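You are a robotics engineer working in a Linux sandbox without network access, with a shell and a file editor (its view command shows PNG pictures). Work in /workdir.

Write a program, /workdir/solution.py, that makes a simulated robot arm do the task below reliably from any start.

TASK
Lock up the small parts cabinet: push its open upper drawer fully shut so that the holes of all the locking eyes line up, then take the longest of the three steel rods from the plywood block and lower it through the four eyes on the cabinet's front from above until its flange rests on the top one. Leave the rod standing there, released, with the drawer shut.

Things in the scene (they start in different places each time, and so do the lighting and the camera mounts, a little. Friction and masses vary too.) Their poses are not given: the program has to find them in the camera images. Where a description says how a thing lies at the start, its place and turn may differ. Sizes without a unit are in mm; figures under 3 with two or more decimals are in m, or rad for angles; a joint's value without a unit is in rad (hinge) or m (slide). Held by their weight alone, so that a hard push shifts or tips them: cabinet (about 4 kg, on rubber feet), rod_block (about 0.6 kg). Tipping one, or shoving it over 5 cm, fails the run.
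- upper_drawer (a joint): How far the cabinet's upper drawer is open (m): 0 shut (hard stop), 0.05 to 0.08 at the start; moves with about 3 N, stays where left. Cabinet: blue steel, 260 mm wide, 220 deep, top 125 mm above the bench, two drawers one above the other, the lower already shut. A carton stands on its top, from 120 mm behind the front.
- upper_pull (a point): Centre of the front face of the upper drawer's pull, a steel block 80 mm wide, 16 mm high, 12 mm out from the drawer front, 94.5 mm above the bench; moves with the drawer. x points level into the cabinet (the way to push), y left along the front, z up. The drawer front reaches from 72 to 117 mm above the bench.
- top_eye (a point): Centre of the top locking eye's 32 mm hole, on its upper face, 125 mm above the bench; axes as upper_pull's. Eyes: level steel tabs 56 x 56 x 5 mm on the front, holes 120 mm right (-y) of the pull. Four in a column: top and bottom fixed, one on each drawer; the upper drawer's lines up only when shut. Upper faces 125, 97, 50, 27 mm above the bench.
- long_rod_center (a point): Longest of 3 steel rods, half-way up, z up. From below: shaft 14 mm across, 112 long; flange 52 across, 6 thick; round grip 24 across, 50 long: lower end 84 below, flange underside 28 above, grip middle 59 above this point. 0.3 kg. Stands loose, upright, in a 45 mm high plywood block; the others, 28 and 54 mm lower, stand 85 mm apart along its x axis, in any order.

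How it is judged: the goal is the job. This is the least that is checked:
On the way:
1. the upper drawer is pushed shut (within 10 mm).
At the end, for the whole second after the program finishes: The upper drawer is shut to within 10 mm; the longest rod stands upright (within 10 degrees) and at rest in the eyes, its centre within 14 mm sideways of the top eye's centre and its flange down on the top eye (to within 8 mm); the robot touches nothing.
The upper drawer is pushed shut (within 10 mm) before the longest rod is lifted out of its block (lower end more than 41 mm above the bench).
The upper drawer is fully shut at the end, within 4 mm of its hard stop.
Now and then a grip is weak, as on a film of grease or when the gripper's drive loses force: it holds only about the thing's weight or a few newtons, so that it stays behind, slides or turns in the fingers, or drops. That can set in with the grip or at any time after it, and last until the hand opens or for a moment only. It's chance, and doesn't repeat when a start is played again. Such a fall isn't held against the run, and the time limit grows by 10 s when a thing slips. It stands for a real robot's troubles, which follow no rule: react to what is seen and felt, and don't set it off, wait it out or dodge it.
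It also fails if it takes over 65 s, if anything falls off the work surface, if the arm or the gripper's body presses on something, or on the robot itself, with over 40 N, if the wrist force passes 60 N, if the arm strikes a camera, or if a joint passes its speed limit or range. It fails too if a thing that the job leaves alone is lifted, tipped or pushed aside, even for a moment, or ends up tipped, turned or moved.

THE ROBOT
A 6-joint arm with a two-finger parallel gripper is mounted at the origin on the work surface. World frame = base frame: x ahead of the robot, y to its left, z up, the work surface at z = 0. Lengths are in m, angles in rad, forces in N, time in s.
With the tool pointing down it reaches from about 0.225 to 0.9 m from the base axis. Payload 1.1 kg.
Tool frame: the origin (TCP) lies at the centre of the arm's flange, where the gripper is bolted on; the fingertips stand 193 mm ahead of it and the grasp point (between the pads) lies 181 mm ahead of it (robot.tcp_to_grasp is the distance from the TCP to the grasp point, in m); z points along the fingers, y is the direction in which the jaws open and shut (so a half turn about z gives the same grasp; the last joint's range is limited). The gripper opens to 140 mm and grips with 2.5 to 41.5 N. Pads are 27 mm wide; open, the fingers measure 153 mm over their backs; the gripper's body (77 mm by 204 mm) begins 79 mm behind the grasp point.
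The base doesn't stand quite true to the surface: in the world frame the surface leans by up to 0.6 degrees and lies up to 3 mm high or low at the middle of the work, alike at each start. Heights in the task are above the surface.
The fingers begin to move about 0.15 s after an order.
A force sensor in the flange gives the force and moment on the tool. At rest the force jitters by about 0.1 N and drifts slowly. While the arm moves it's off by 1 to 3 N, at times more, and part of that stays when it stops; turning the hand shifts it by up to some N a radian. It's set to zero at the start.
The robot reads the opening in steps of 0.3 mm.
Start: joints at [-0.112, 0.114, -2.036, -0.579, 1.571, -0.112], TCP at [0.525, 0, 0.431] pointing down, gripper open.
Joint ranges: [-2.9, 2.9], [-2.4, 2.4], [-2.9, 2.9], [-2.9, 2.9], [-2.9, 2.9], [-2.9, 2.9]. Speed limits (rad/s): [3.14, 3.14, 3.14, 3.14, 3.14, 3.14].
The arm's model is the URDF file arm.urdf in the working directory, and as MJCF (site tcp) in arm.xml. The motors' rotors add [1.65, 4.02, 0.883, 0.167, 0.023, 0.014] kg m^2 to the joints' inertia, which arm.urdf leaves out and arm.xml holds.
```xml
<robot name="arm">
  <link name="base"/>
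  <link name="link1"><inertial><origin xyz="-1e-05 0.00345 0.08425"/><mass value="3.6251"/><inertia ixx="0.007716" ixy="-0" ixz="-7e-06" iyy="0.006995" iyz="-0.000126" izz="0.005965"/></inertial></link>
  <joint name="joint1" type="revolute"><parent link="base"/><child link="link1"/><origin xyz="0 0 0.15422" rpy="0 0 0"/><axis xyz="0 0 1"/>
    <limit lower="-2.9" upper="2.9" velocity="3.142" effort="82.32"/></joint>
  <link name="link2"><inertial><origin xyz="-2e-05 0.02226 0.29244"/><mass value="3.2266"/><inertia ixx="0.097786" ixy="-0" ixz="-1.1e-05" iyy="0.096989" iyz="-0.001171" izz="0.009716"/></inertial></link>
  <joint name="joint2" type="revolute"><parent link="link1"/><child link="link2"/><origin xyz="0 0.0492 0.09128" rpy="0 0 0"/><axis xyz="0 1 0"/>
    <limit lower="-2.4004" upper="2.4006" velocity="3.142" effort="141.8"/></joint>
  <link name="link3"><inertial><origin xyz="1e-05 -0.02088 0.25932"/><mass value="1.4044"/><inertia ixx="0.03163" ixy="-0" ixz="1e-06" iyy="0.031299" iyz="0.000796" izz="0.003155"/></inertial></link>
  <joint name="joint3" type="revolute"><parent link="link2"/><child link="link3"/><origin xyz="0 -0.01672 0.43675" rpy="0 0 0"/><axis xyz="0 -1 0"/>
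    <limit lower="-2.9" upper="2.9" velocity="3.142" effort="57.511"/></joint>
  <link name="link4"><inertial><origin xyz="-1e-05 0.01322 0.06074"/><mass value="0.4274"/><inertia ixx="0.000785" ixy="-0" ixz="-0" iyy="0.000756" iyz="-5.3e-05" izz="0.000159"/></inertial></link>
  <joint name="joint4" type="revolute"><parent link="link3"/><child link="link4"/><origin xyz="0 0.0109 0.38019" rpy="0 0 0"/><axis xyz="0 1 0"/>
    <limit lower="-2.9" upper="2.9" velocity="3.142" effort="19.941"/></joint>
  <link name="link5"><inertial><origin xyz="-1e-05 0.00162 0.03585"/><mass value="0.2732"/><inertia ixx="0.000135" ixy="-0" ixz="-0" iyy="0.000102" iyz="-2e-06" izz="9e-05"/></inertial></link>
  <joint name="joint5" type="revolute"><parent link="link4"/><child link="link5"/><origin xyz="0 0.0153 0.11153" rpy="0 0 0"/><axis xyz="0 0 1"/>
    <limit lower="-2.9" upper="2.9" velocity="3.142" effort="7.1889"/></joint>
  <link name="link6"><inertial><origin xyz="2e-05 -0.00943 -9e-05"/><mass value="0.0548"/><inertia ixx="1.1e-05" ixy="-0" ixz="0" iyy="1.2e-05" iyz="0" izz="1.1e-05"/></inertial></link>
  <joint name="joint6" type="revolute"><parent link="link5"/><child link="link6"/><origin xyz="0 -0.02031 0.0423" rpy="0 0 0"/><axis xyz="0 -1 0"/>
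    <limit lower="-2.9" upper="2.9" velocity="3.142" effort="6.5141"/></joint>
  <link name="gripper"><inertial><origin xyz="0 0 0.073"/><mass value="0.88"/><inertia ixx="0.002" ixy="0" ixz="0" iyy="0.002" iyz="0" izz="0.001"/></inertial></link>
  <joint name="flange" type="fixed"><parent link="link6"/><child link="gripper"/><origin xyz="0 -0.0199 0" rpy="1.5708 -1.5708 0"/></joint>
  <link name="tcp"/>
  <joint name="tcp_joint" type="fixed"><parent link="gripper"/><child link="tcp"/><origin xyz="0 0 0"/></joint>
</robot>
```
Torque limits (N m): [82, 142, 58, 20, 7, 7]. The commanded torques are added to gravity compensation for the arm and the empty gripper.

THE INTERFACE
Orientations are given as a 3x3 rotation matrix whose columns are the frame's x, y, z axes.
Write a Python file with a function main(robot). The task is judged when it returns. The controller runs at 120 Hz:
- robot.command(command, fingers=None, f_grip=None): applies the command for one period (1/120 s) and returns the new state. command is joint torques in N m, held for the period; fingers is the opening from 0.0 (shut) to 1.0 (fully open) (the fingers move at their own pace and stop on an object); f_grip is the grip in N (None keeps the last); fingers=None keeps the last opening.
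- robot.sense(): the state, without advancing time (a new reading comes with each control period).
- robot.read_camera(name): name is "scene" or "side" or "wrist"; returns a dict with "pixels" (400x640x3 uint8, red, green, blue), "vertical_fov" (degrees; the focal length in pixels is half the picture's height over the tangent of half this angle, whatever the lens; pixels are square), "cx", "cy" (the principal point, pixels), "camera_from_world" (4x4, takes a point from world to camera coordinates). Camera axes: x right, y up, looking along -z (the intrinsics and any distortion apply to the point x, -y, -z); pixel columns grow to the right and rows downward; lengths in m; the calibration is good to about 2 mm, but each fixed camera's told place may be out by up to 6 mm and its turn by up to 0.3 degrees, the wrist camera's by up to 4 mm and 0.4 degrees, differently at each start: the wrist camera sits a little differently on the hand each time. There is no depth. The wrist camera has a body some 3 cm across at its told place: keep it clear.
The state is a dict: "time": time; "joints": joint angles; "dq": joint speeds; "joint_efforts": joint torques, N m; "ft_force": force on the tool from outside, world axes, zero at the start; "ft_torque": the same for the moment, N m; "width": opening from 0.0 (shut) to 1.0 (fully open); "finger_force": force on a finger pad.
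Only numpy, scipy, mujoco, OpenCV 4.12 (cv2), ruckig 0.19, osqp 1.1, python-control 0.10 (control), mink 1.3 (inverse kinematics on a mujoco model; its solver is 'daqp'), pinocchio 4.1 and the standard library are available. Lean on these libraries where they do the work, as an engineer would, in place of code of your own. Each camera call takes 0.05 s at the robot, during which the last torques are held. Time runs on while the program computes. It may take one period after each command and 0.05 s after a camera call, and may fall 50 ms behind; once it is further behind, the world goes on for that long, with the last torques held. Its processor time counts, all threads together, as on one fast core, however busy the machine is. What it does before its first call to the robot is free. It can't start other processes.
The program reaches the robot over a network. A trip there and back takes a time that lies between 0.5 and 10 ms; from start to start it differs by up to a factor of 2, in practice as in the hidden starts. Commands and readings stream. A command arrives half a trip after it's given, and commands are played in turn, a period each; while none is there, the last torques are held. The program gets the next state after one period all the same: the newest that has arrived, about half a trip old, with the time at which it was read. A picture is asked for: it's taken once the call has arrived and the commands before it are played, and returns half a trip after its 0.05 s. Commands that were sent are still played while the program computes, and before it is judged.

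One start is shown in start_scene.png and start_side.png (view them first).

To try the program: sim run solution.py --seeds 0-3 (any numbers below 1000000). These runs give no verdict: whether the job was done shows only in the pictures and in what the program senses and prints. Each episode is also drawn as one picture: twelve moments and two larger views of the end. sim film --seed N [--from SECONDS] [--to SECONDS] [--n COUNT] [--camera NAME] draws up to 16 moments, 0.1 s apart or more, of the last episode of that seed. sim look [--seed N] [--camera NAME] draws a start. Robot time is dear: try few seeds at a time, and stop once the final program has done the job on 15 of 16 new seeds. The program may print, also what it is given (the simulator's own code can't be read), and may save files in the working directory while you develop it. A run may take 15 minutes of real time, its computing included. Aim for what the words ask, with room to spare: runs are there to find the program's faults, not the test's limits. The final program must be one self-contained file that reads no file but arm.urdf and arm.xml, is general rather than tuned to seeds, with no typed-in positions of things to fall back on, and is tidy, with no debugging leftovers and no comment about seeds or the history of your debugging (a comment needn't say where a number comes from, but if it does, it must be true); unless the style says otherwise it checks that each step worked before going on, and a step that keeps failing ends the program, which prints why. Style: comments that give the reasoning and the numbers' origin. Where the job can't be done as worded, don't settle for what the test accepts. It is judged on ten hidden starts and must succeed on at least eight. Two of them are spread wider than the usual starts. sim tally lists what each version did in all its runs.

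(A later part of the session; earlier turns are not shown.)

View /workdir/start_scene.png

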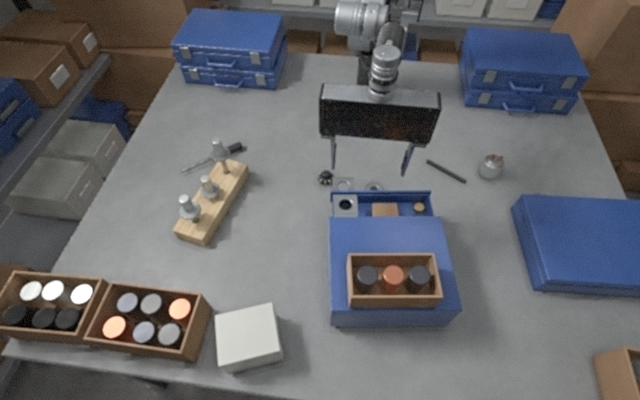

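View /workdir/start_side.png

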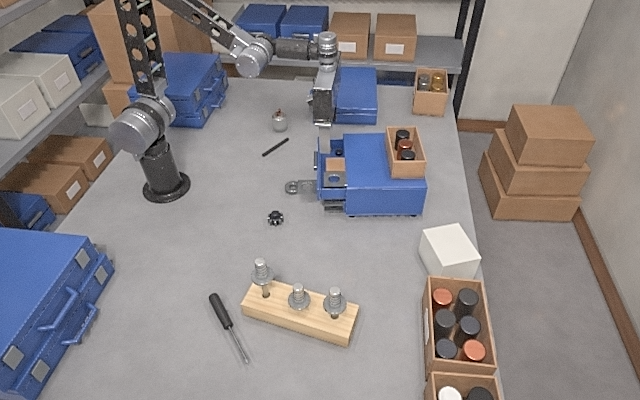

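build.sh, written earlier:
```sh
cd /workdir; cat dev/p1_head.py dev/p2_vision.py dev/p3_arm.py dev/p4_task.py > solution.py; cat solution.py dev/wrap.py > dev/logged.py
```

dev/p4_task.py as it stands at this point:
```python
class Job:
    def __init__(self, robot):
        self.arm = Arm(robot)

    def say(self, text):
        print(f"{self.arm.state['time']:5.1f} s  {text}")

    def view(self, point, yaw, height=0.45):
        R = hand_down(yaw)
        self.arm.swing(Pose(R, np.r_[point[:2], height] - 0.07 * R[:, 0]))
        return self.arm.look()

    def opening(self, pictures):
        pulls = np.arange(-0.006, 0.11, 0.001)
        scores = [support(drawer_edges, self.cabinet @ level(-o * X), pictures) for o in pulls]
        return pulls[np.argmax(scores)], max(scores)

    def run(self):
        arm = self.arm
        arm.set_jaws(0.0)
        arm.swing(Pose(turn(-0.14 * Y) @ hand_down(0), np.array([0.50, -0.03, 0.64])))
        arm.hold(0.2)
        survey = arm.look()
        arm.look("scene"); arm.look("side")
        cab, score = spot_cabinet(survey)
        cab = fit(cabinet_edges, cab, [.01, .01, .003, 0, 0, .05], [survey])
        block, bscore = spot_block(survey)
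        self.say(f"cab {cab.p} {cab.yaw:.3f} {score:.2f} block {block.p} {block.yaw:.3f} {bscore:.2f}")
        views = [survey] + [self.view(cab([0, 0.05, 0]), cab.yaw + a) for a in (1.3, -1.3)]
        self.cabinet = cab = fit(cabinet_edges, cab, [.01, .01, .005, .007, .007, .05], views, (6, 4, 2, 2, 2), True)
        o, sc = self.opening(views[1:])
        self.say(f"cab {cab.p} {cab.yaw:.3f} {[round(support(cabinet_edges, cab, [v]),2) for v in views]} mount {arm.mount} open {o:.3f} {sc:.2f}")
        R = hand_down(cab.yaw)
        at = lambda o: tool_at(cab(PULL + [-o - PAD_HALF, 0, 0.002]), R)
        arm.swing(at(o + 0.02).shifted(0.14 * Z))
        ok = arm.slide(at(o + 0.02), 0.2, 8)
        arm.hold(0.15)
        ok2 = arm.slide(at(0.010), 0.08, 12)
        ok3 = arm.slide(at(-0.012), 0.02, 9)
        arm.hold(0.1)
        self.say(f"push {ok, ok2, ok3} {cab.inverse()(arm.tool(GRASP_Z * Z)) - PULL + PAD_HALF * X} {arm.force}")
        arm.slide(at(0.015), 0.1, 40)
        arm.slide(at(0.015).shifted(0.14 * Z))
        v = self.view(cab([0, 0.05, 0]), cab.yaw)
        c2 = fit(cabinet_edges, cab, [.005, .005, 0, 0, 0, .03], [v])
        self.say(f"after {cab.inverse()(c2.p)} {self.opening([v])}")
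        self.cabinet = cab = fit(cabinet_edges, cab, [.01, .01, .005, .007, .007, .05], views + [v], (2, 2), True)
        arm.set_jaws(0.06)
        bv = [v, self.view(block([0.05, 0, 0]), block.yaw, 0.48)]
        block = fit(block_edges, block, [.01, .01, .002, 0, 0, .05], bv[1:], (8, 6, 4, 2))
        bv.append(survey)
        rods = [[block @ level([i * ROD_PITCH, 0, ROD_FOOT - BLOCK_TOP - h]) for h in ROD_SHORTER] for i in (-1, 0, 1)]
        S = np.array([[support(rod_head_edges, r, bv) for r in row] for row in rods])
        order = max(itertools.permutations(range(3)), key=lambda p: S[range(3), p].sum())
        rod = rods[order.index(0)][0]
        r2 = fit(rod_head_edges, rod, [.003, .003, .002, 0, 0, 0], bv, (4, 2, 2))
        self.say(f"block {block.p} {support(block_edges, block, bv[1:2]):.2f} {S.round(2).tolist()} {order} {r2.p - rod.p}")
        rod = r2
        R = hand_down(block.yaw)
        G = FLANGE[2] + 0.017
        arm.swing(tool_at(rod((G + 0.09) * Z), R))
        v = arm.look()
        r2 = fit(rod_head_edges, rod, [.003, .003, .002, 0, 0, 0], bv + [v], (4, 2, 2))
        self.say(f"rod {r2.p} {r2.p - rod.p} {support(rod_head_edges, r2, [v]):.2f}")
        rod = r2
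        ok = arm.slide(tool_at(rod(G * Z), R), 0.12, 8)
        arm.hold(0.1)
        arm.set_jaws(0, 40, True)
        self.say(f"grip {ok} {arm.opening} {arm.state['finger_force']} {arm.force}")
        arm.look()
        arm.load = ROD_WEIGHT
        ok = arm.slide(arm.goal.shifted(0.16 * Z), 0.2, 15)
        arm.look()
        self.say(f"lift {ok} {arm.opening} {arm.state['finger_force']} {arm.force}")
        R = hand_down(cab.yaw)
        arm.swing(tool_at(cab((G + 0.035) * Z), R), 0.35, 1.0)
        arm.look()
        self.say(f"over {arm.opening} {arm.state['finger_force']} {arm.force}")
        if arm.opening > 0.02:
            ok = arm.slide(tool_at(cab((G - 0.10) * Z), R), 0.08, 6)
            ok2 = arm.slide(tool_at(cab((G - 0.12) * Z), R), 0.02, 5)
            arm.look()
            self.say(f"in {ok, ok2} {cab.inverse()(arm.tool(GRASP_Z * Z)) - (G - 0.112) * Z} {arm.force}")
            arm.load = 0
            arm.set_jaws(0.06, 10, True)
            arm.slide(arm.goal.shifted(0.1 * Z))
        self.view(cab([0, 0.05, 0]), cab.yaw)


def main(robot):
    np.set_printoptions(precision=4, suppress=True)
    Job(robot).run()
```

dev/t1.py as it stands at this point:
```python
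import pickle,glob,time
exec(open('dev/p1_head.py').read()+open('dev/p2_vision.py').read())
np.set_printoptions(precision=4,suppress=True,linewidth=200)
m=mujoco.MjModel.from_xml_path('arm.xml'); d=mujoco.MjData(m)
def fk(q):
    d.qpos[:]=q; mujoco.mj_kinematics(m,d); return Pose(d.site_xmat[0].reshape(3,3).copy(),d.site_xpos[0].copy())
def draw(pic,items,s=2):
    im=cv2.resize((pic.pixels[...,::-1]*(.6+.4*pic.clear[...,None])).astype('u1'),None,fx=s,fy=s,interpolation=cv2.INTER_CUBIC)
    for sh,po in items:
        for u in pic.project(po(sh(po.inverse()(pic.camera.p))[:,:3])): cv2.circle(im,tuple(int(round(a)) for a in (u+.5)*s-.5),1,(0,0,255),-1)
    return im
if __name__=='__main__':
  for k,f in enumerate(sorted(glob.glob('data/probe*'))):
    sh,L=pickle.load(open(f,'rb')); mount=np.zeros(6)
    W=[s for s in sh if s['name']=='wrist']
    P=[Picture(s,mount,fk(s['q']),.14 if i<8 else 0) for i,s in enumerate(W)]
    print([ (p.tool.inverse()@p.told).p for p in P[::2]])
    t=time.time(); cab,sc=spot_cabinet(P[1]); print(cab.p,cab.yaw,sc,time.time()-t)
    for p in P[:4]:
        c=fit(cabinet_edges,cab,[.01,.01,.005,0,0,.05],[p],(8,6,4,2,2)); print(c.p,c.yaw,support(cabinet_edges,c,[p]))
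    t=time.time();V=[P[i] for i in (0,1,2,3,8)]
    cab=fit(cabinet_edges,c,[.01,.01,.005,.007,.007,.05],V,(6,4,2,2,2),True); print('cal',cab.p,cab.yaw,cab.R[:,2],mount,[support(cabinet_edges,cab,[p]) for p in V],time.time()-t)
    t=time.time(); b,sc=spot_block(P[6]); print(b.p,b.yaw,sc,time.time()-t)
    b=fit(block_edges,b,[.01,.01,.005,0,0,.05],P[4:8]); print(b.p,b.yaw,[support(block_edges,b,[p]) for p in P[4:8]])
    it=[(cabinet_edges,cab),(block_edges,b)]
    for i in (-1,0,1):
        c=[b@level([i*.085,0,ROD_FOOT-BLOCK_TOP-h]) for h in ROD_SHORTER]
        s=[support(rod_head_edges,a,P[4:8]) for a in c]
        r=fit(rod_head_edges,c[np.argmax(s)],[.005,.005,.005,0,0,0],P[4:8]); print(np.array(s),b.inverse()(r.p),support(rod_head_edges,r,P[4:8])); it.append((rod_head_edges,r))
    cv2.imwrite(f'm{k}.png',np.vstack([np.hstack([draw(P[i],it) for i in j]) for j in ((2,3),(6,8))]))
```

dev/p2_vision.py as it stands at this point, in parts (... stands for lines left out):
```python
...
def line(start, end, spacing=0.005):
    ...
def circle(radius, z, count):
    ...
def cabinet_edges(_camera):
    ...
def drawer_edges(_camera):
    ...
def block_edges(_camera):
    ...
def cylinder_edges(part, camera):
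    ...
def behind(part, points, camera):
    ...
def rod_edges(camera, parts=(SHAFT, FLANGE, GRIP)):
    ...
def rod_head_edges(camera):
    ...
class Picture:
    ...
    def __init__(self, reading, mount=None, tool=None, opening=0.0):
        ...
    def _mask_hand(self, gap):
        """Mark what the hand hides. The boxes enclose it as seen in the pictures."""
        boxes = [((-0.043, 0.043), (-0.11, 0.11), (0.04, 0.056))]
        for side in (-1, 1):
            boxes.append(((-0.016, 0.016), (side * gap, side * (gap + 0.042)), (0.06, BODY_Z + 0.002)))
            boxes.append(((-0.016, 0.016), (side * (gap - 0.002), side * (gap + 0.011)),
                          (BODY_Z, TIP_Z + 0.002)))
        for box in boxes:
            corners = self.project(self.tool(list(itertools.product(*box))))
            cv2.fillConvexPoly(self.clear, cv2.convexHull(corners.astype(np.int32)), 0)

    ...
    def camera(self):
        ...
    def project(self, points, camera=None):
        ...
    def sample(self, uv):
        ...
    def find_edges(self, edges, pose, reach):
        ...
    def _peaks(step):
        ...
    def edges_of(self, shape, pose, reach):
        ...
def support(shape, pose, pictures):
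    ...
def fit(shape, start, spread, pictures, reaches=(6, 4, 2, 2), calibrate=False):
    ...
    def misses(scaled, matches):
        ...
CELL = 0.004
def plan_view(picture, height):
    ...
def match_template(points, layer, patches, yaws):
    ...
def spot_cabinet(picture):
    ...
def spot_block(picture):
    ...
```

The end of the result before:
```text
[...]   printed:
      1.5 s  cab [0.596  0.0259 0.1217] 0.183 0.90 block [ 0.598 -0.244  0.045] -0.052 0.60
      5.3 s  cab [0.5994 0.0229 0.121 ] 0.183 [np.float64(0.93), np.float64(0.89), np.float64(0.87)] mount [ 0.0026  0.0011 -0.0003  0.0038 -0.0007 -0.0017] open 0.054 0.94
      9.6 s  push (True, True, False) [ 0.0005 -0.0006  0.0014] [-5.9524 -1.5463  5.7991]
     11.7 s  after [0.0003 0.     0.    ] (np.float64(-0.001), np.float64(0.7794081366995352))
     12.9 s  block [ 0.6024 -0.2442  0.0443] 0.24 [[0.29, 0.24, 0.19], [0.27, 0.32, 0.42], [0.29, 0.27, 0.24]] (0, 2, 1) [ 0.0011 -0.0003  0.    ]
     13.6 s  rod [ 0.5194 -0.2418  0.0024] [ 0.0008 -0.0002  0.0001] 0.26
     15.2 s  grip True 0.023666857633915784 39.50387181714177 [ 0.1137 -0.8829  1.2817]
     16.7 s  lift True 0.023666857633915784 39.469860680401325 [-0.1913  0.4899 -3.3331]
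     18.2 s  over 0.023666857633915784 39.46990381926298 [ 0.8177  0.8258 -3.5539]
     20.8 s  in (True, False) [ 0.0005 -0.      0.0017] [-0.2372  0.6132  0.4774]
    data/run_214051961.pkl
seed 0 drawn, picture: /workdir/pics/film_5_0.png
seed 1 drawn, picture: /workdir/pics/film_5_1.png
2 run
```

```bash
cd /workdir; cat > dev/show.py <<'E'
import sys,pickle,cv2,numpy as np
sh,L=pickle.load(open(sys.argv[1],'rb'))
im=[s['pixels'][...,::-1].copy() for s in sh]
for i,(a,s) in enumerate(zip(im,sh)): cv2.putText(a,f"{i} t={s['t']:.1f}",(5,390),0,.7,(0,255,255),2)
im=im[int(sys.argv[2]):][:12]
while len(im)%3: im.append(im[0]*0)
cv2.imwrite('m0.png',np.vstack([np.hstack(im[j:j+3]) for j in range(0,len(im),3)]))
E
python dev/show.py data/run_214051961.pkl 2
```

View /workdir/m0.png

View /workdir/pics/film_5_1.png

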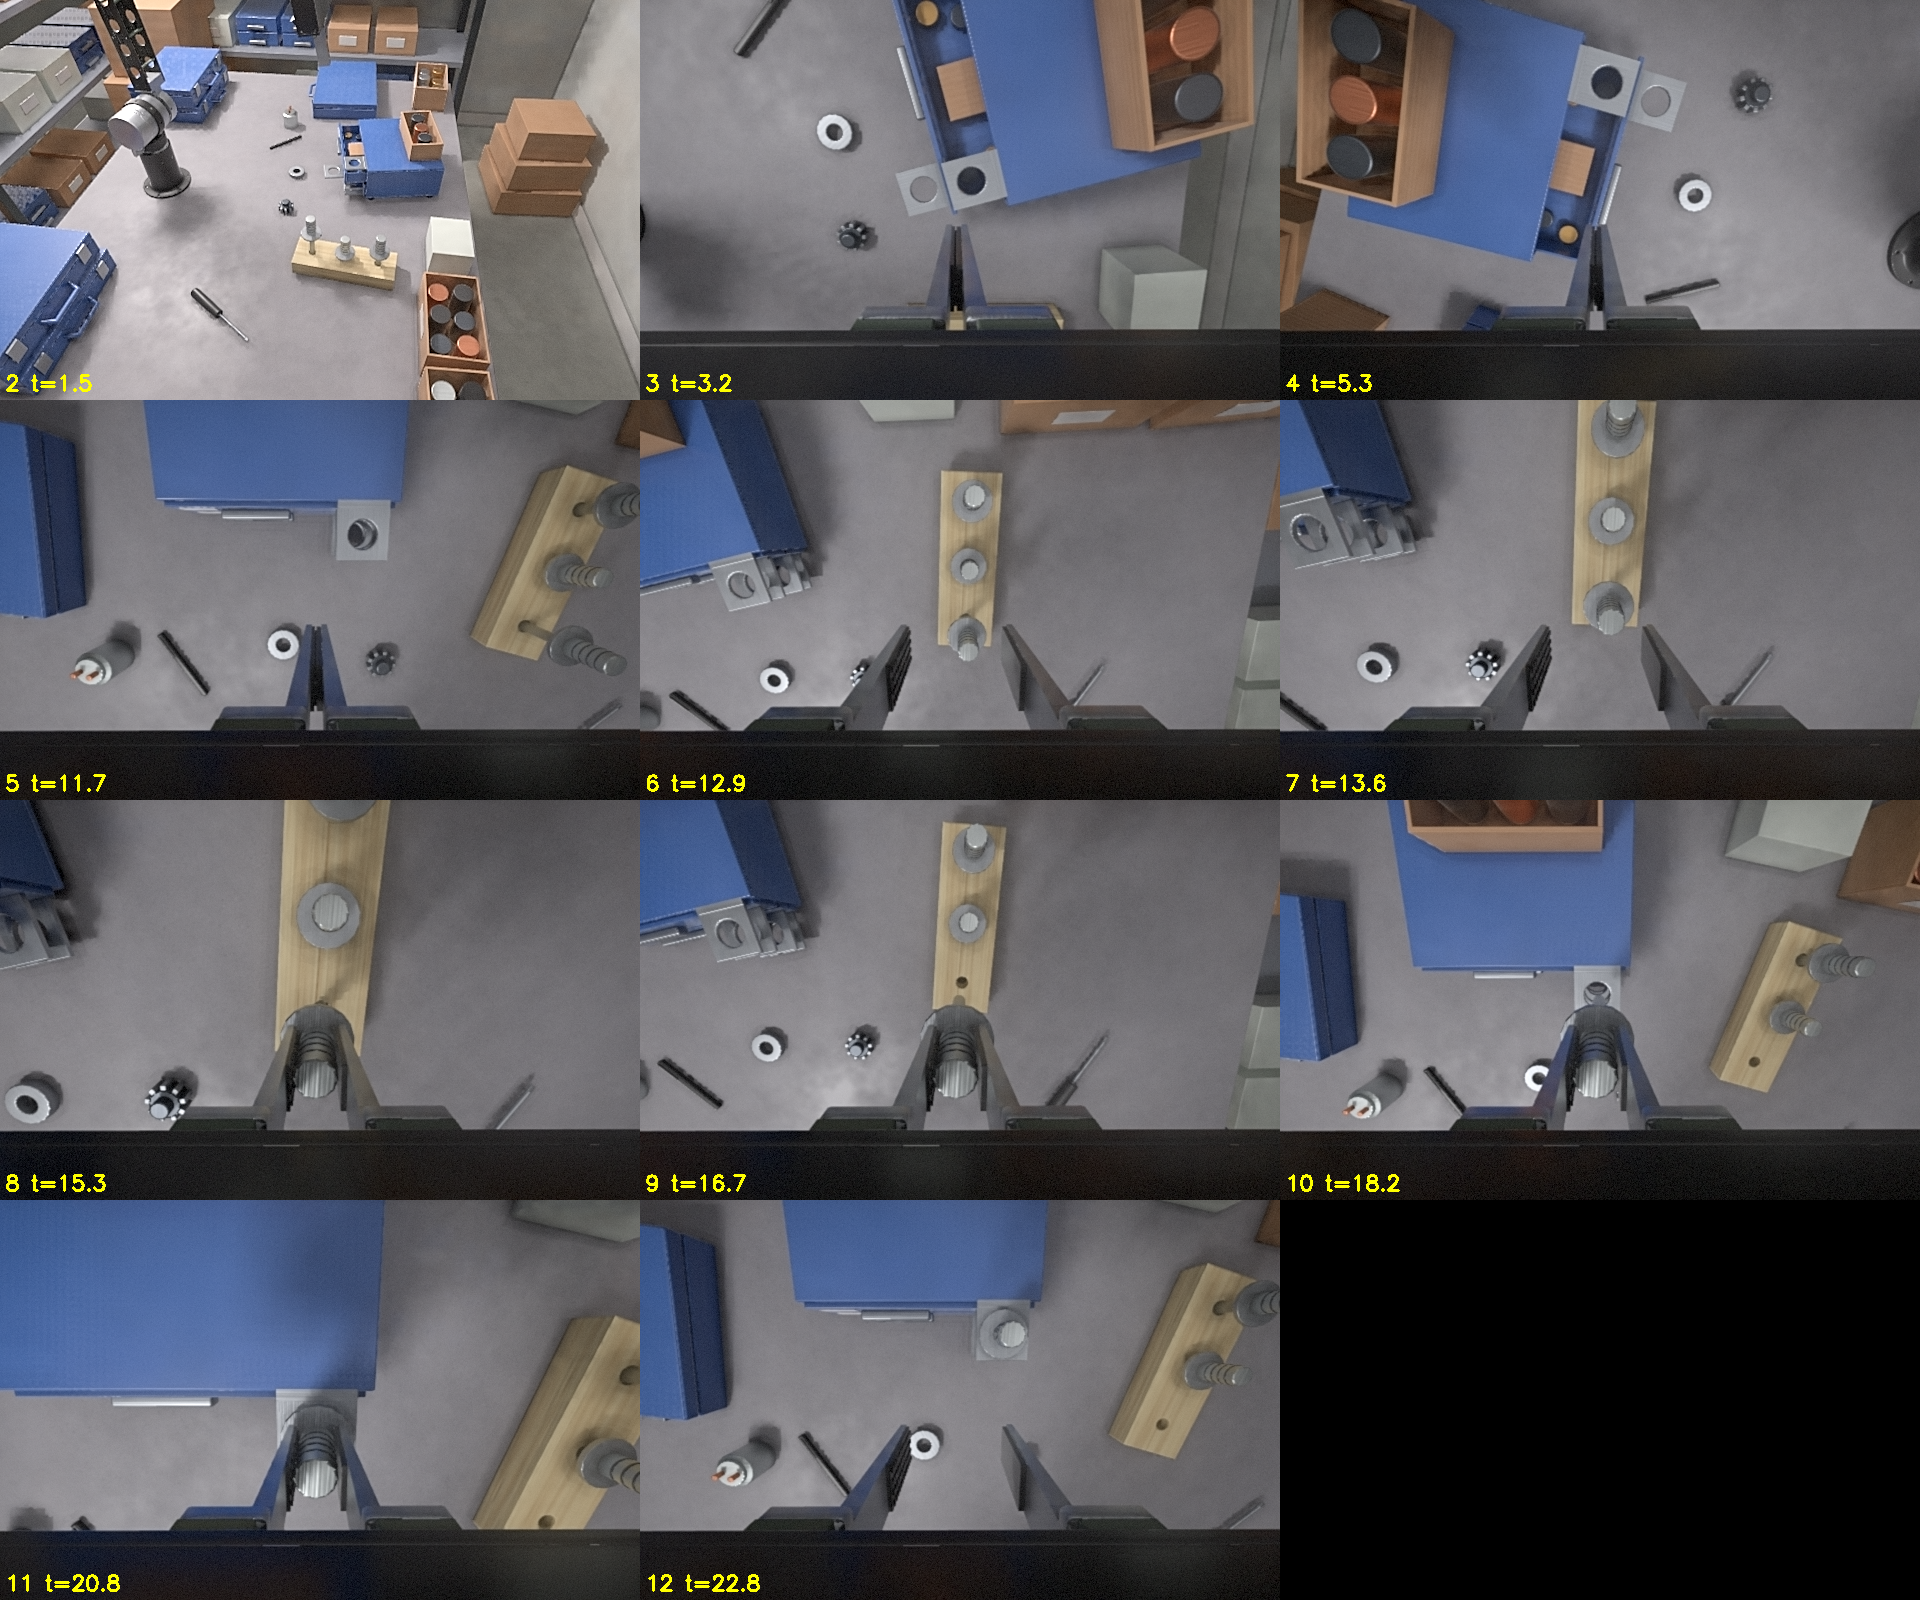

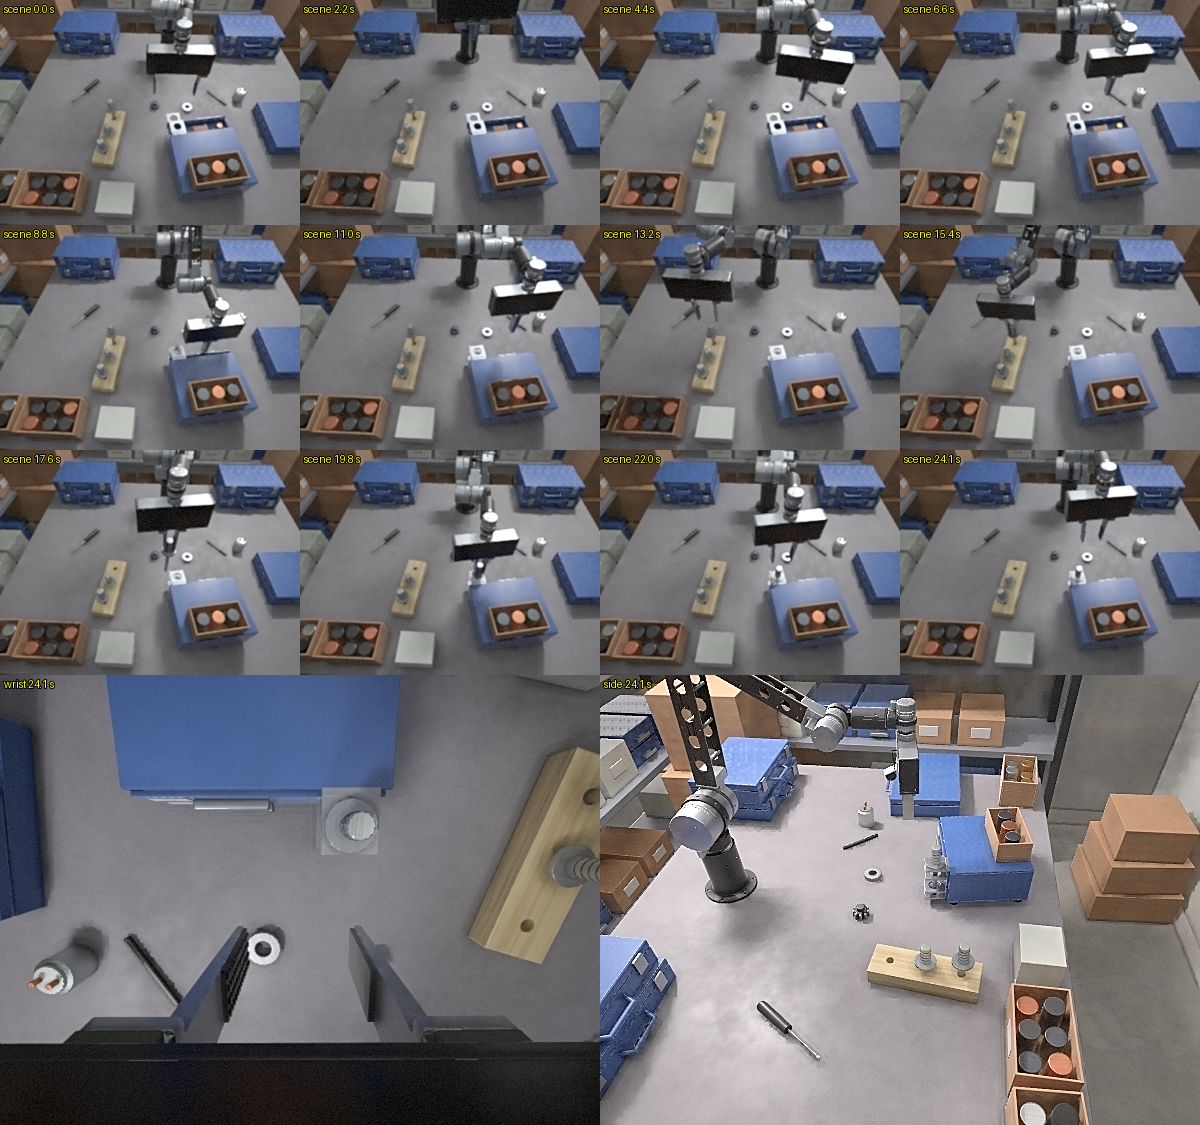

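```bash
cd /workdir; cat > dev/t3.py <<'E'
__name__='x';exec(open('dev/t1.py').read())
import sys
def load(f):
    sh,L=pickle.load(open(f,'rb')); mount=np.zeros(6)
    return [Picture(s,mount,fk(s['q']),s['w']*.14) if s['name']=='wrist' else Picture(s) for s in sh],mount,L
E
cat > dev/t4.py <<'E'
exec(open('dev/t3.py').read())
K=0
def project(self, points, camera=None):
        local = (camera or self.camera).inverse()(points)
        depth = np.maximum(-local[..., 2:], 1e-3)
        n=local[..., :2] * (1, -1) / depth
        return self.centre + self.focal * n*(1+K*np.minimum((n**2).sum(-1,keepdims=True),2))
Picture.project=project
for f in sorted(glob.glob('data/run*')):
  for K in (-.04,-.02,-.01,0,.01,.02):
    P,mount,L=load(f)
    cab,_=spot_cabinet(P[0]); V=[P[i] for i in (0,3,4,5)]
    cab=fit(cabinet_edges,cab,[.01,.01,.005,.007,.007,.05],V,(8,6,4,2,2,2),True)
    b,sc=spot_block(P[6]);b1=fit(block_edges,b,[.01,.01,.002,0,0,.05],P[6:7],(8,6,4,2))
    print(K,cab.p,cab.R[:2,2],mount,np.array([support(cabinet_edges,cab,[p]) for p in V]),b.p,sc,b1.p,np.array([support(block_edges,b1,[p]) for p in (P[0],P[5],P[6])]))
K=0
P,mount,L=load(f); fit(cabinet_edges,cab,[.01,.01,.005,.007,.007,.05],[P[i] for i in (0,3,4,5)],(8,6,4,2,2,2),True)
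ims=[]
for p in P[8:12]:
    r=p.tool@Pose(hand_down(0),(GRASP_Z+.135)*Z)
    print(np.array([support(rod_edges,r@level(-z*Z),[p]) for z in np.arange(-.006,.04,.003)]).round(2))
    r=fit(rod_edges,r,[.004,.002,.005,0,.03,0],[p]); a=p.tool.inverse()@r; print(a(.135*Z),a.R[:,2],support(rod_edges,r,[p]))
    ims.append(draw(p,[(rod_edges,r)],4)[700:1350,1000:1500])
cv2.imwrite('m0.png',np.hstack(ims))
E
python dev/t4.py
```

View /workdir/m0.png

```text
-0.04 [0.4805 0.0882 0.1266] [-0.0019  0.0001] [-0.0017  0.0018 -0.001   0.0007 -0.0039 -0.0035] [0.9105 0.826  0.7597 0.878 ] [ 0.502 -0.284  0.045] 0.5415001 [ 0.502  -0.2842  0.0448] [0.7198 0.2828 0.9714]
-0.02 [0.4807 0.0881 0.125 ] [0.0023 0.0034] [-0.0016  0.0016 -0.0006  0.0024 -0.0039 -0.0022] [0.9285 0.8377 0.8418 0.8941] [ 0.502 -0.284  0.045] 0.5381282 [ 0.5021 -0.2842  0.0443] [0.8422 0.2381 0.9746]
-0.01 [0.4808 0.0881 0.1243] [0.0048 0.0048] [-0.0014  0.0013 -0.0004  0.0035 -0.0034 -0.0012] [0.9291 0.8466 0.8713 0.8958] [ 0.502 -0.284  0.045] 0.53935266 [ 0.5022 -0.2842  0.0441] [0.8787 0.2004 0.9752]
0 [0.4809 0.088  0.1237] [0.0071 0.0059] [-0.0011  0.001  -0.0002  0.0049 -0.0027 -0.0001] [0.9246 0.8489 0.8809 0.8947] [ 0.502 -0.284  0.045] 0.53547204 [ 0.5024 -0.2841  0.0439] [0.8403 0.8205 0.976 ]
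0.01 [0.481  0.088  0.1232] [0.0089 0.0068] [-0.0009  0.0007  0.0001  0.0063 -0.0019  0.0009] [0.9142 0.8464 0.8812 0.8888] [ 0.502 -0.284  0.045] 0.5372052 [ 0.5025 -0.284   0.0437] [0.7552 0.1432 0.9753]
0.02 [0.4811 0.088  0.1227] [0.01   0.0074] [-0.0006  0.0004  0.0003  0.0075 -0.0012  0.0018] [0.896  0.8418 0.8704 0.875 ] [ 0.502 -0.284  0.045] 0.5371399 [ 0.5027 -0.2839  0.0435] [0.6649 0.2149 0.9743]
-0.04 [0.5991 0.023  0.1242] [ 0.0005 -0.0025] [ 0.0024  0.0011 -0.0013  0.0024 -0.0009 -0.0046] [0.9146 0.879  0.7948 0.8172] [ 0.606 -0.264  0.045] 0.5934075 [ 0.6016 -0.2614  0.044 ] [0.7779 0.2488 0.9207]
-0.02 [0.5992 0.0229 0.1229] [0.0035 0.0005] [ 0.0025  0.001  -0.0006  0.003  -0.0007 -0.0041] [0.9277 0.8924 0.8595 0.8478] [ 0.606 -0.264  0.045] 0.5895169 [ 0.6014 -0.2613  0.0438] [0.8605 0.2754 0.925 ]
-0.01 [0.5993 0.0229 0.1224] [0.005  0.0022] [ 0.0025  0.0009 -0.0002  0.0035 -0.0006 -0.0033] [0.9293 0.8935 0.8733 0.8537] [ 0.606 -0.264  0.045] 0.58828735 [ 0.6014 -0.2613  0.0438] [0.8767 0.5662 0.925 ]
0 [0.5994 0.0229 0.122 ] [0.0056 0.0039] [ 0.0026  0.0007  0.0003  0.0044 -0.0005 -0.0024] [0.9242 0.8935 0.8747 0.8526] [ 0.606 -0.264  0.045] 0.5914422 [ 0.6014 -0.2613  0.0437] [0.871  0.8259 0.9262]
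0.01 [0.5995 0.0229 0.1216] [0.0064 0.0054] [ 0.0027  0.0004  0.0007  0.0053 -0.0004 -0.0015] [0.92   0.8922 0.8588 0.8497] [ 0.606 -0.264  0.045] 0.58990115 [ 0.6014 -0.2613  0.0437] [0.8292 0.4104 0.927 ]
0.02 [0.5996 0.0229 0.1213] [0.0061 0.0069] [ 0.0028  0.0003  0.0011  0.0059 -0.0002 -0.0007] [0.9127 0.8882 0.838  0.8338] [ 0.602 -0.264  0.045] 0.5877137 [ 0.6013 -0.2613  0.0437] [0.7808 0.2724 0.9268]
[0.5  0.37 0.28 0.23 0.19 0.16 0.12 0.19 0.19 0.18 0.14 0.16 0.15 0.15 0.19 0.14]
[-0.0031  0.0002  0.1862] [-0.0017 -0.     -1.    ] 0.6149252464606785
[0.43 0.28 0.23 0.2  0.19 0.21 0.18 0.23 0.23 0.16 0.18 0.2  0.18 0.17 0.21 0.19]
[-0.0032  0.0011  0.1861] [-0.0031 -0.     -1.    ] 0.5643005116528863
[0.46 0.31 0.36 0.37 0.42 0.38 0.26 0.32 0.34 0.28 0.3  0.28 0.31 0.31 0.32 0.27]
[-0.0033 -0.0001  0.1864] [-0.006 -0.    -1.   ] 0.5313386874652891
[0.43 0.3  0.25 0.3  0.28 0.26 0.24 0.35 0.39 0.39 0.38 0.38 0.31 0.29 0.32 0.27]
[-0.0032 -0.0017  0.187 ] [-0.0166  0.     -0.9999] 0.42732094461436626
```

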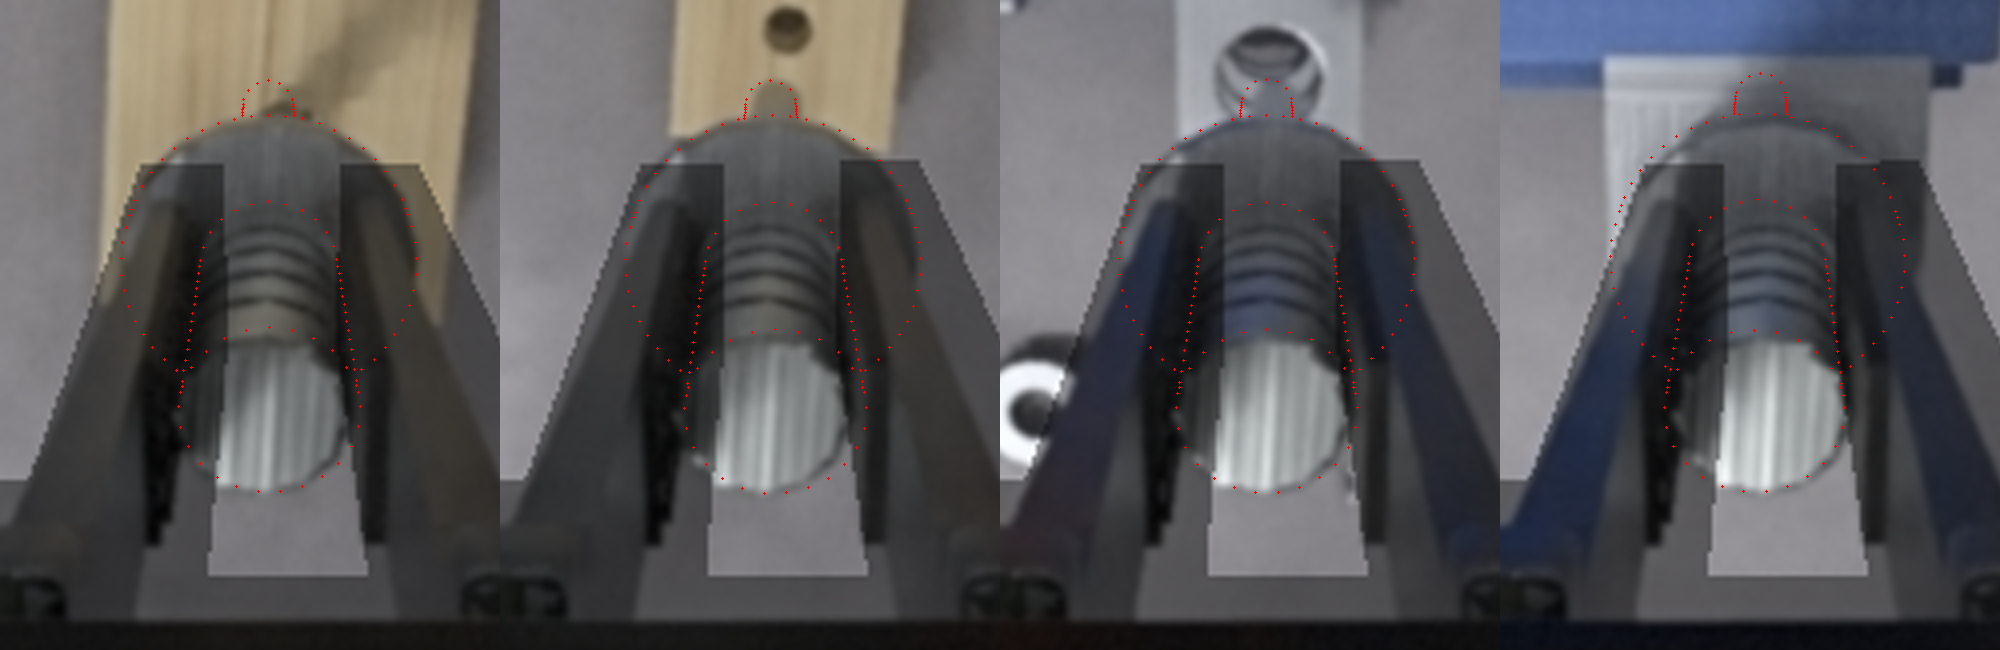

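```bash
cd /workdir; python - <<'E'
s=open('dev/p4_task.py').read()
s=s.replace("        block = fit(block_edges, block, [.01","        block = spot_block(bv[1])[0]\n        block = fit(block_edges, block, [.01")
open('dev/p4_task.py','w').write(s)
s=open('dev/p2_vision.py').read()
s=s.replace("((-0.016, 0.016), (side * (gap - 0.002), side * (gap + 0.011)),\n                          (BODY_Z, TIP_Z + 0.002))","((-0.015, 0.015), (side * (gap - 0.001), side * (gap + 0.010)),\n                          (BODY_Z, TIP_Z + 0.001))")
open('dev/p2_vision.py','w').write(s)
E
sh dev/build.sh; sim run dev/logged.py --seeds 2-9 | sed 's/np.float64//g'
```

```text
seed 2: ran (24.12 s, 0.78 s of it while the program computed)
  peaks (forces smoothed over 0.04 s; joint_speed as a share of its limit): {'wrist_N': 10.25, 'joint_speed': 0.64}
  printed:
      1.5 s  cab [0.5188 0.0124 0.1225] -0.172 0.90 block [ 0.51  -0.232  0.045] 0.157 0.60
      5.2 s  cab [0.5215 0.014  0.1218] -0.166 [(0.86), (0.83), (0.8)] mount [-0.001   0.0028  0.0015  0.      0.0009  0.0019] open 0.060 0.85
      9.5 s  push (True, True, False) [-0.0004  0.0003  0.0014] [-8.0353 -0.4217  5.1448]
     11.6 s  after [ 0.0005 -0.0001  0.    ] ((0.002), (0.7096552582106734))
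     12.8 s  block [ 0.5144 -0.2412  0.0435] 0.94 [[0.27, 0.64, 0.4], [0.72, 0.41, 0.29], [0.38, 0.42, 0.7]] (1, 0, 2) [-0.0001 -0.      0.0007]
     13.7 s  rod [ 0.5144 -0.241   0.0023] [0.     0.0002 0.0001] 0.71
     15.3 s  grip True 0.023347035233457464 40.00057518482208 [-0.0657  0.1287  0.6469]
     16.7 s  lift True 0.023347035233457464 39.999539852142334 [ 0.3215  0.15   -3.566 ]
     18.1 s  over 0.023347035233457464 39.99972939491272 [-0.2521 -1.0424 -3.7232]
     20.8 s  in (True, False) [0.0004 0.0001 0.0003] [-1.1614 -0.0843 -1.288 ]
    data/run_214122126.pkl
seed 3: ran (24.13 s, 0.8 s of it while the program computed)
  peaks (forces smoothed over 0.04 s; joint_speed as a share of its limit): {'wrist_N': 10.36, 'joint_speed': 0.64}
  printed:
      1.5 s  cab [0.4792 0.0169 0.1233] 0.031 0.89 block [ 0.45  -0.228  0.045] 0.262 0.59
      5.3 s  cab [0.4807 0.016  0.1237] 0.036 [(0.93), (0.86), (0.86)] mount [ 0.0001 -0.     -0.0008  0.0022 -0.0007  0.0008] open 0.041 0.85
      9.4 s  push (True, True, False) [0.0001 0.0003 0.0012] [-8.4991 -0.5429  4.7237]
     11.5 s  after [ 0.0004  0.0002 -0.    ] ((-0.002), (0.7082855547634054))
     12.7 s  block [ 0.4501 -0.2324  0.0438] 0.91 [[0.31, 0.69, 0.36], [0.29, 0.41, 0.62], [0.65, 0.41, 0.31]] (1, 2, 0) [0.0007 0.0003 0.0015]
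     13.8 s  rod [ 0.5328 -0.21    0.0036] [-0.     -0.      0.0003] 0.80
     15.3 s  grip True 0.023347035233457464 39.99984562397003 [-0.6664 -0.1396 -0.1593]
     16.8 s  lift True 0.023347035233457464 40.00005125999451 [-0.8798 -0.0146 -4.8484]
     18.1 s  over 0.023347035233457464 39.99994397163391 [ 0.033  -0.0709 -4.4688]
     20.8 s  in (True, False) [ 0.0005 -0.0002 -0.0001] [-0.7498 -0.3986 -3.9741]
    data/run_214121464.pkl
seed 4: ran (20.49 s, 0.78 s of it while the program computed)
  peaks (forces smoothed over 0.04 s; joint_speed as a share of its limit): {'wrist_N': 10.18, 'joint_speed': 0.64}
  printed:
      1.5 s  cab [0.5259 0.0376 0.1209] -0.166 0.92 block [ 0.45  -0.236  0.045] 0.367 0.57
      5.2 s  cab [0.5261 0.0379 0.1196] -0.164 [(0.94), (0.92), (0.93)] mount [ 0.0008 -0.0004  0.0001  0.0007  0.0017 -0.0008] open 0.063 0.89
      9.6 s  push (True, True, False) [ 0.0008 -0.0002  0.0013] [-7.724   0.68    5.8391]
     11.7 s  after [-0.0001 -0.      0.    ] ((-0.001), (0.7930139557815483))
     13.1 s  block [ 0.4466 -0.2398  0.0419] 0.94 [[0.24, 0.36, 0.66], [0.6, 0.45, 0.36], [0.36, 0.56, 0.41]] (2, 0, 1) [0.0015 0.0002 0.0007]
     14.0 s  rod [ 0.4483 -0.2396  0.0008] [0.0001 0.     0.0002] 0.77
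     15.5 s  grip True 0.023347035233457464 40.00158988055773 [ 1.6683 -0.8254  0.5813]
     17.0 s  lift True 0.0003198224004583215 0.0 [ 1.4397 -1.2032 -0.3242]
     18.5 s  over 0.0003198224004583215 0.0 [ 0.4044  0.3983 -0.2236]
    data/run_214126362.pkl
seed 5: ran (25.08 s, 0.76 s of it while the program computed)
  peaks (forces smoothed over 0.04 s; joint_speed as a share of its limit): {'wrist_N': 10.08, 'joint_speed': 0.64}
  printed:
      1.5 s  cab [0.5391 0.1448 0.1223] -0.089 0.74 block [ 0.458 -0.336  0.045] -0.052 0.69
      5.1 s  cab [0.536  0.1462 0.1208] -0.083 [(0.87), (0.88), (0.9)] mount [-0.0016 -0.0021  0.0001 -0.0022 -0.0014  0.0015] open 0.040 0.87
      9.2 s  push (True, True, False) [0.     0.0003 0.0013] [-6.5123 -1.1056  4.7536]
     11.3 s  after [-0.0004  0.      0.    ] ((0.003000000000000001), (0.7412518397700804))
     12.9 s  block [ 0.4514 -0.3608  0.0433] 0.97 [[0.25, 0.38, 0.69], [0.33, 0.7, 0.49], [0.73, 0.45, 0.35]] (2, 1, 0) [0.0007 0.0001 0.0001]
     13.9 s  rod [ 0.5373 -0.3622  0.001 ] [ 0.0002  0.0001 -0.0003] 0.77
     15.4 s  grip True 0.023347035233457464 40.000001192092896 [ 0.3761 -0.0188  0.6056]
     16.9 s  lift True 0.023347035233457464 39.99997079372406 [-0.1351 -0.2959 -2.3982]
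     19.0 s  over 0.023347035233457464 39.999820590019226 [ 0.8476 -0.8862 -2.9936]
     21.8 s  in (True, False) [0.0004 0.0002 0.0002] [ 0.3214 -0.4227 -1.1818]
    data/run_214121831.pkl
seed 6: ran (23.89 s, 0.72 s of it while the program computed)
  peaks (forces smoothed over 0.04 s; joint_speed as a share of its limit): {'wrist_N': 10.63, 'joint_speed': 0.64}
  printed:
      1.5 s  cab [0.5225 0.0803 0.1246] -0.053 0.92 block [ 0.482 -0.196  0.045] -0.209 0.53
      5.2 s  cab [0.5248 0.0812 0.1242] -0.049 [(0.89), (0.9), (0.91)] mount [-0.0009  0.0001 -0.0007  0.0028  0.0002 -0.002 ] open 0.078 0.80
      9.7 s  push (True, True, False) [ 0.0009 -0.      0.0014] [-7.5441 -1.      5.611 ]
     11.8 s  after [-0.      0.0001  0.    ] ((-0.001), (0.7301558023509694))
     13.0 s  block [ 0.4794 -0.2042  0.0448] 0.87 [[0.65, 0.42, 0.3], [0.35, 0.63, 0.45], [0.41, 0.47, 0.64]] (0, 1, 2) [ 0.0011 -0.0001  0.0017]
     14.0 s  rod [ 0.3969 -0.1889  0.0047] [0.0001 0.0001 0.0003] 0.66
     15.5 s  grip True 0.023347035233457464 39.99672400066629 [ 0.702  -0.1459  0.7132]
     17.0 s  lift True 0.023347035233457464 39.99936640262604 [ 0.6448 -1.2638 -3.7678]
     18.5 s  over 0.023347035233457464 39.999698996543884 [-0.3639 -0.4071 -3.0765]
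     20.6 s  in (False, False) [0.0007 0.0002 0.013 ] [-3.6356  0.368   3.2214]
    data/run_214148414.pkl
seed 7: ran (25.15 s, 0.71 s of it while the program computed)
  peaks (forces smoothed over 0.04 s; joint_speed as a share of its limit): {'wrist_N': 10.56, 'joint_speed': 0.64}
  printed:
      1.5 s  cab [0.5408 0.0239 0.1227] -0.110 0.91 block [ 0.45  -0.396  0.045] 0.262 0.63
      5.2 s  cab [0.5433 0.024  0.1221] -0.110 [(0.93), (0.92), (0.92)] mount [ 0.0016  0.0003 -0.0007  0.0035  0.0031 -0.0025] open 0.054 0.88
      9.4 s  push (True, True, False) [-0.0002 -0.0001  0.0014] [-8.0242 -0.8078  5.2537]
     11.5 s  after [ 0.0003  0.0005 -0.    ] ((0.0), (0.6437949463031016))
     13.0 s  block [ 0.452  -0.4052  0.044 ] 0.93 [[0.74, 0.37, 0.27], [0.25, 0.47, 0.69], [0.34, 0.66, 0.51]] (0, 2, 1) [ 0.0001 -0.      0.0003]
     13.9 s  rod [ 0.3697 -0.4257  0.002 ] [ 0.      0.     -0.0002] 0.65
     15.5 s  grip True 0.023347035233457464 40.00138404180689 [-0.3087  0.3959  0.6697]
     16.9 s  lift True 0.023347035233457464 39.99978840351105 [-0.0399  0.4594 -3.2108]
     19.0 s  over 0.023347035233457464 39.99987244606018 [ 0.4585 -0.5436 -2.7794]
     21.8 s  in (True, False) [ 0.0003 -0.     -0.0017] [-1.1271  0.1995 -0.0977]
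    data/run_214147188.pkl
seed 8: ran (23.59 s, 0.73 s of it while the program computed)
  peaks (forces smoothed over 0.04 s; joint_speed as a share of its limit): {'wrist_N': 17.73, 'joint_speed': 0.64}
  printed:
      1.5 s  cab [0.5736 0.0378 0.1234] 0.110 0.89 block [ 0.41  -0.2    0.045] 0.105 0.56
      5.3 s  cab [0.5753 0.0381 0.123 ] 0.112 [(0.87), (0.9), (0.87)] mount [0.0011 0.0012 0.0007 0.0005 0.0022 0.0003] open 0.067 0.82
      9.7 s  push (True, True, False) [0.0003 0.0011 0.0013] [-6.929   0.5042  4.575 ]
     11.8 s  after [ 0.0002 -0.0002 -0.    ] ((-0.002), (0.6978050023787484))
     13.0 s  block [ 0.4078 -0.2055  0.0441] 0.93 [[0.34, 0.65, 0.39], [0.68, 0.51, 0.38], [0.27, 0.43, 0.68]] (1, 0, 2) [-0.0001  0.0006  0.0028]
     13.9 s  rod [ 0.4079 -0.2046  0.0056] [0.0002 0.0003 0.0007] 0.68
     15.4 s  grip True 0.023347035233457464 39.998379182070494 [1.253  0.1004 0.4406]
     16.9 s  lift True 0.023027212832999144 39.99740106984973 [ 1.1643 -0.1021 -3.2119]
     18.4 s  over 0.023027212832999144 39.99717481434345 [ 1.0848  0.141  -3.141 ]
     20.3 s  in (False, False) [ 0.0032 -0.0005  0.0308] [-3.6056  1.1034  9.1371]
    data/run_214155965.pkl
seed 9: ran (24.72 s, 0.74 s of it while the program computed)
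  peaks (forces smoothed over 0.04 s; joint_speed as a share of its limit): {'wrist_N': 11.84, 'joint_speed': 0.64}
  printed:
      1.5 s  cab [0.5199 0.0681 0.1227] 0.108 0.91 block [ 0.51  -0.24   0.045] 0.105 0.58
      5.3 s  cab [0.519  0.07   0.1235] 0.115 [(0.91), (0.85), (0.87)] mount [-0.0014 -0.     -0.0001 -0.0017  0.0012  0.0018] open 0.063 0.90
      9.7 s  push (True, True, False) [0.0005 0.     0.0013] [-8.5673 -1.2086  5.5785]
     11.8 s  after [0.0004 0.0001 0.    ] ((-0.002), (0.7197680941907022))
     13.0 s  block [ 0.5071 -0.2516  0.0442] 0.93 [[0.59, 0.29, 0.22], [0.33, 0.68, 0.4], [0.36, 0.42, 0.67]] (0, 1, 2) [0.0002 0.0001 0.0014]
     14.0 s  rod [ 0.4229 -0.2608  0.0039] [ 0.     -0.0001  0.0002] 0.71
     15.5 s  grip True 0.023347035233457464 40.00171422958374 [0.0454 0.87   0.412 ]
     17.0 s  lift True 0.023347035233457464 39.99976873397827 [-0.0481 -0.2036 -4.2105]
     18.6 s  over 0.023347035233457464 39.99999225139618 [-0.1135 -0.0293 -4.2437]
     21.4 s  in (True, False) [ 0.0004 -0.     -0.001 ] [-0.743   0.5123 -2.9209]
    data/run_214152917.pkl
seed 2 drawn, picture: /workdir/pics/film_13_2.png
seed 3 drawn, picture: /workdir/pics/film_13_3.png
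seed 4 drawn, picture: /workdir/pics/film_13_4.png
seed 5 drawn, picture: /workdir/pics/film_13_5.png
seed 6 drawn, picture: /workdir/pics/film_13_6.png
seed 7 drawn, picture: /workdir/pics/film_13_7.png
seed 8 drawn, picture: /workdir/pics/film_13_8.png
seed 9 drawn, picture: /workdir/pics/film_13_9.png
8 run
```

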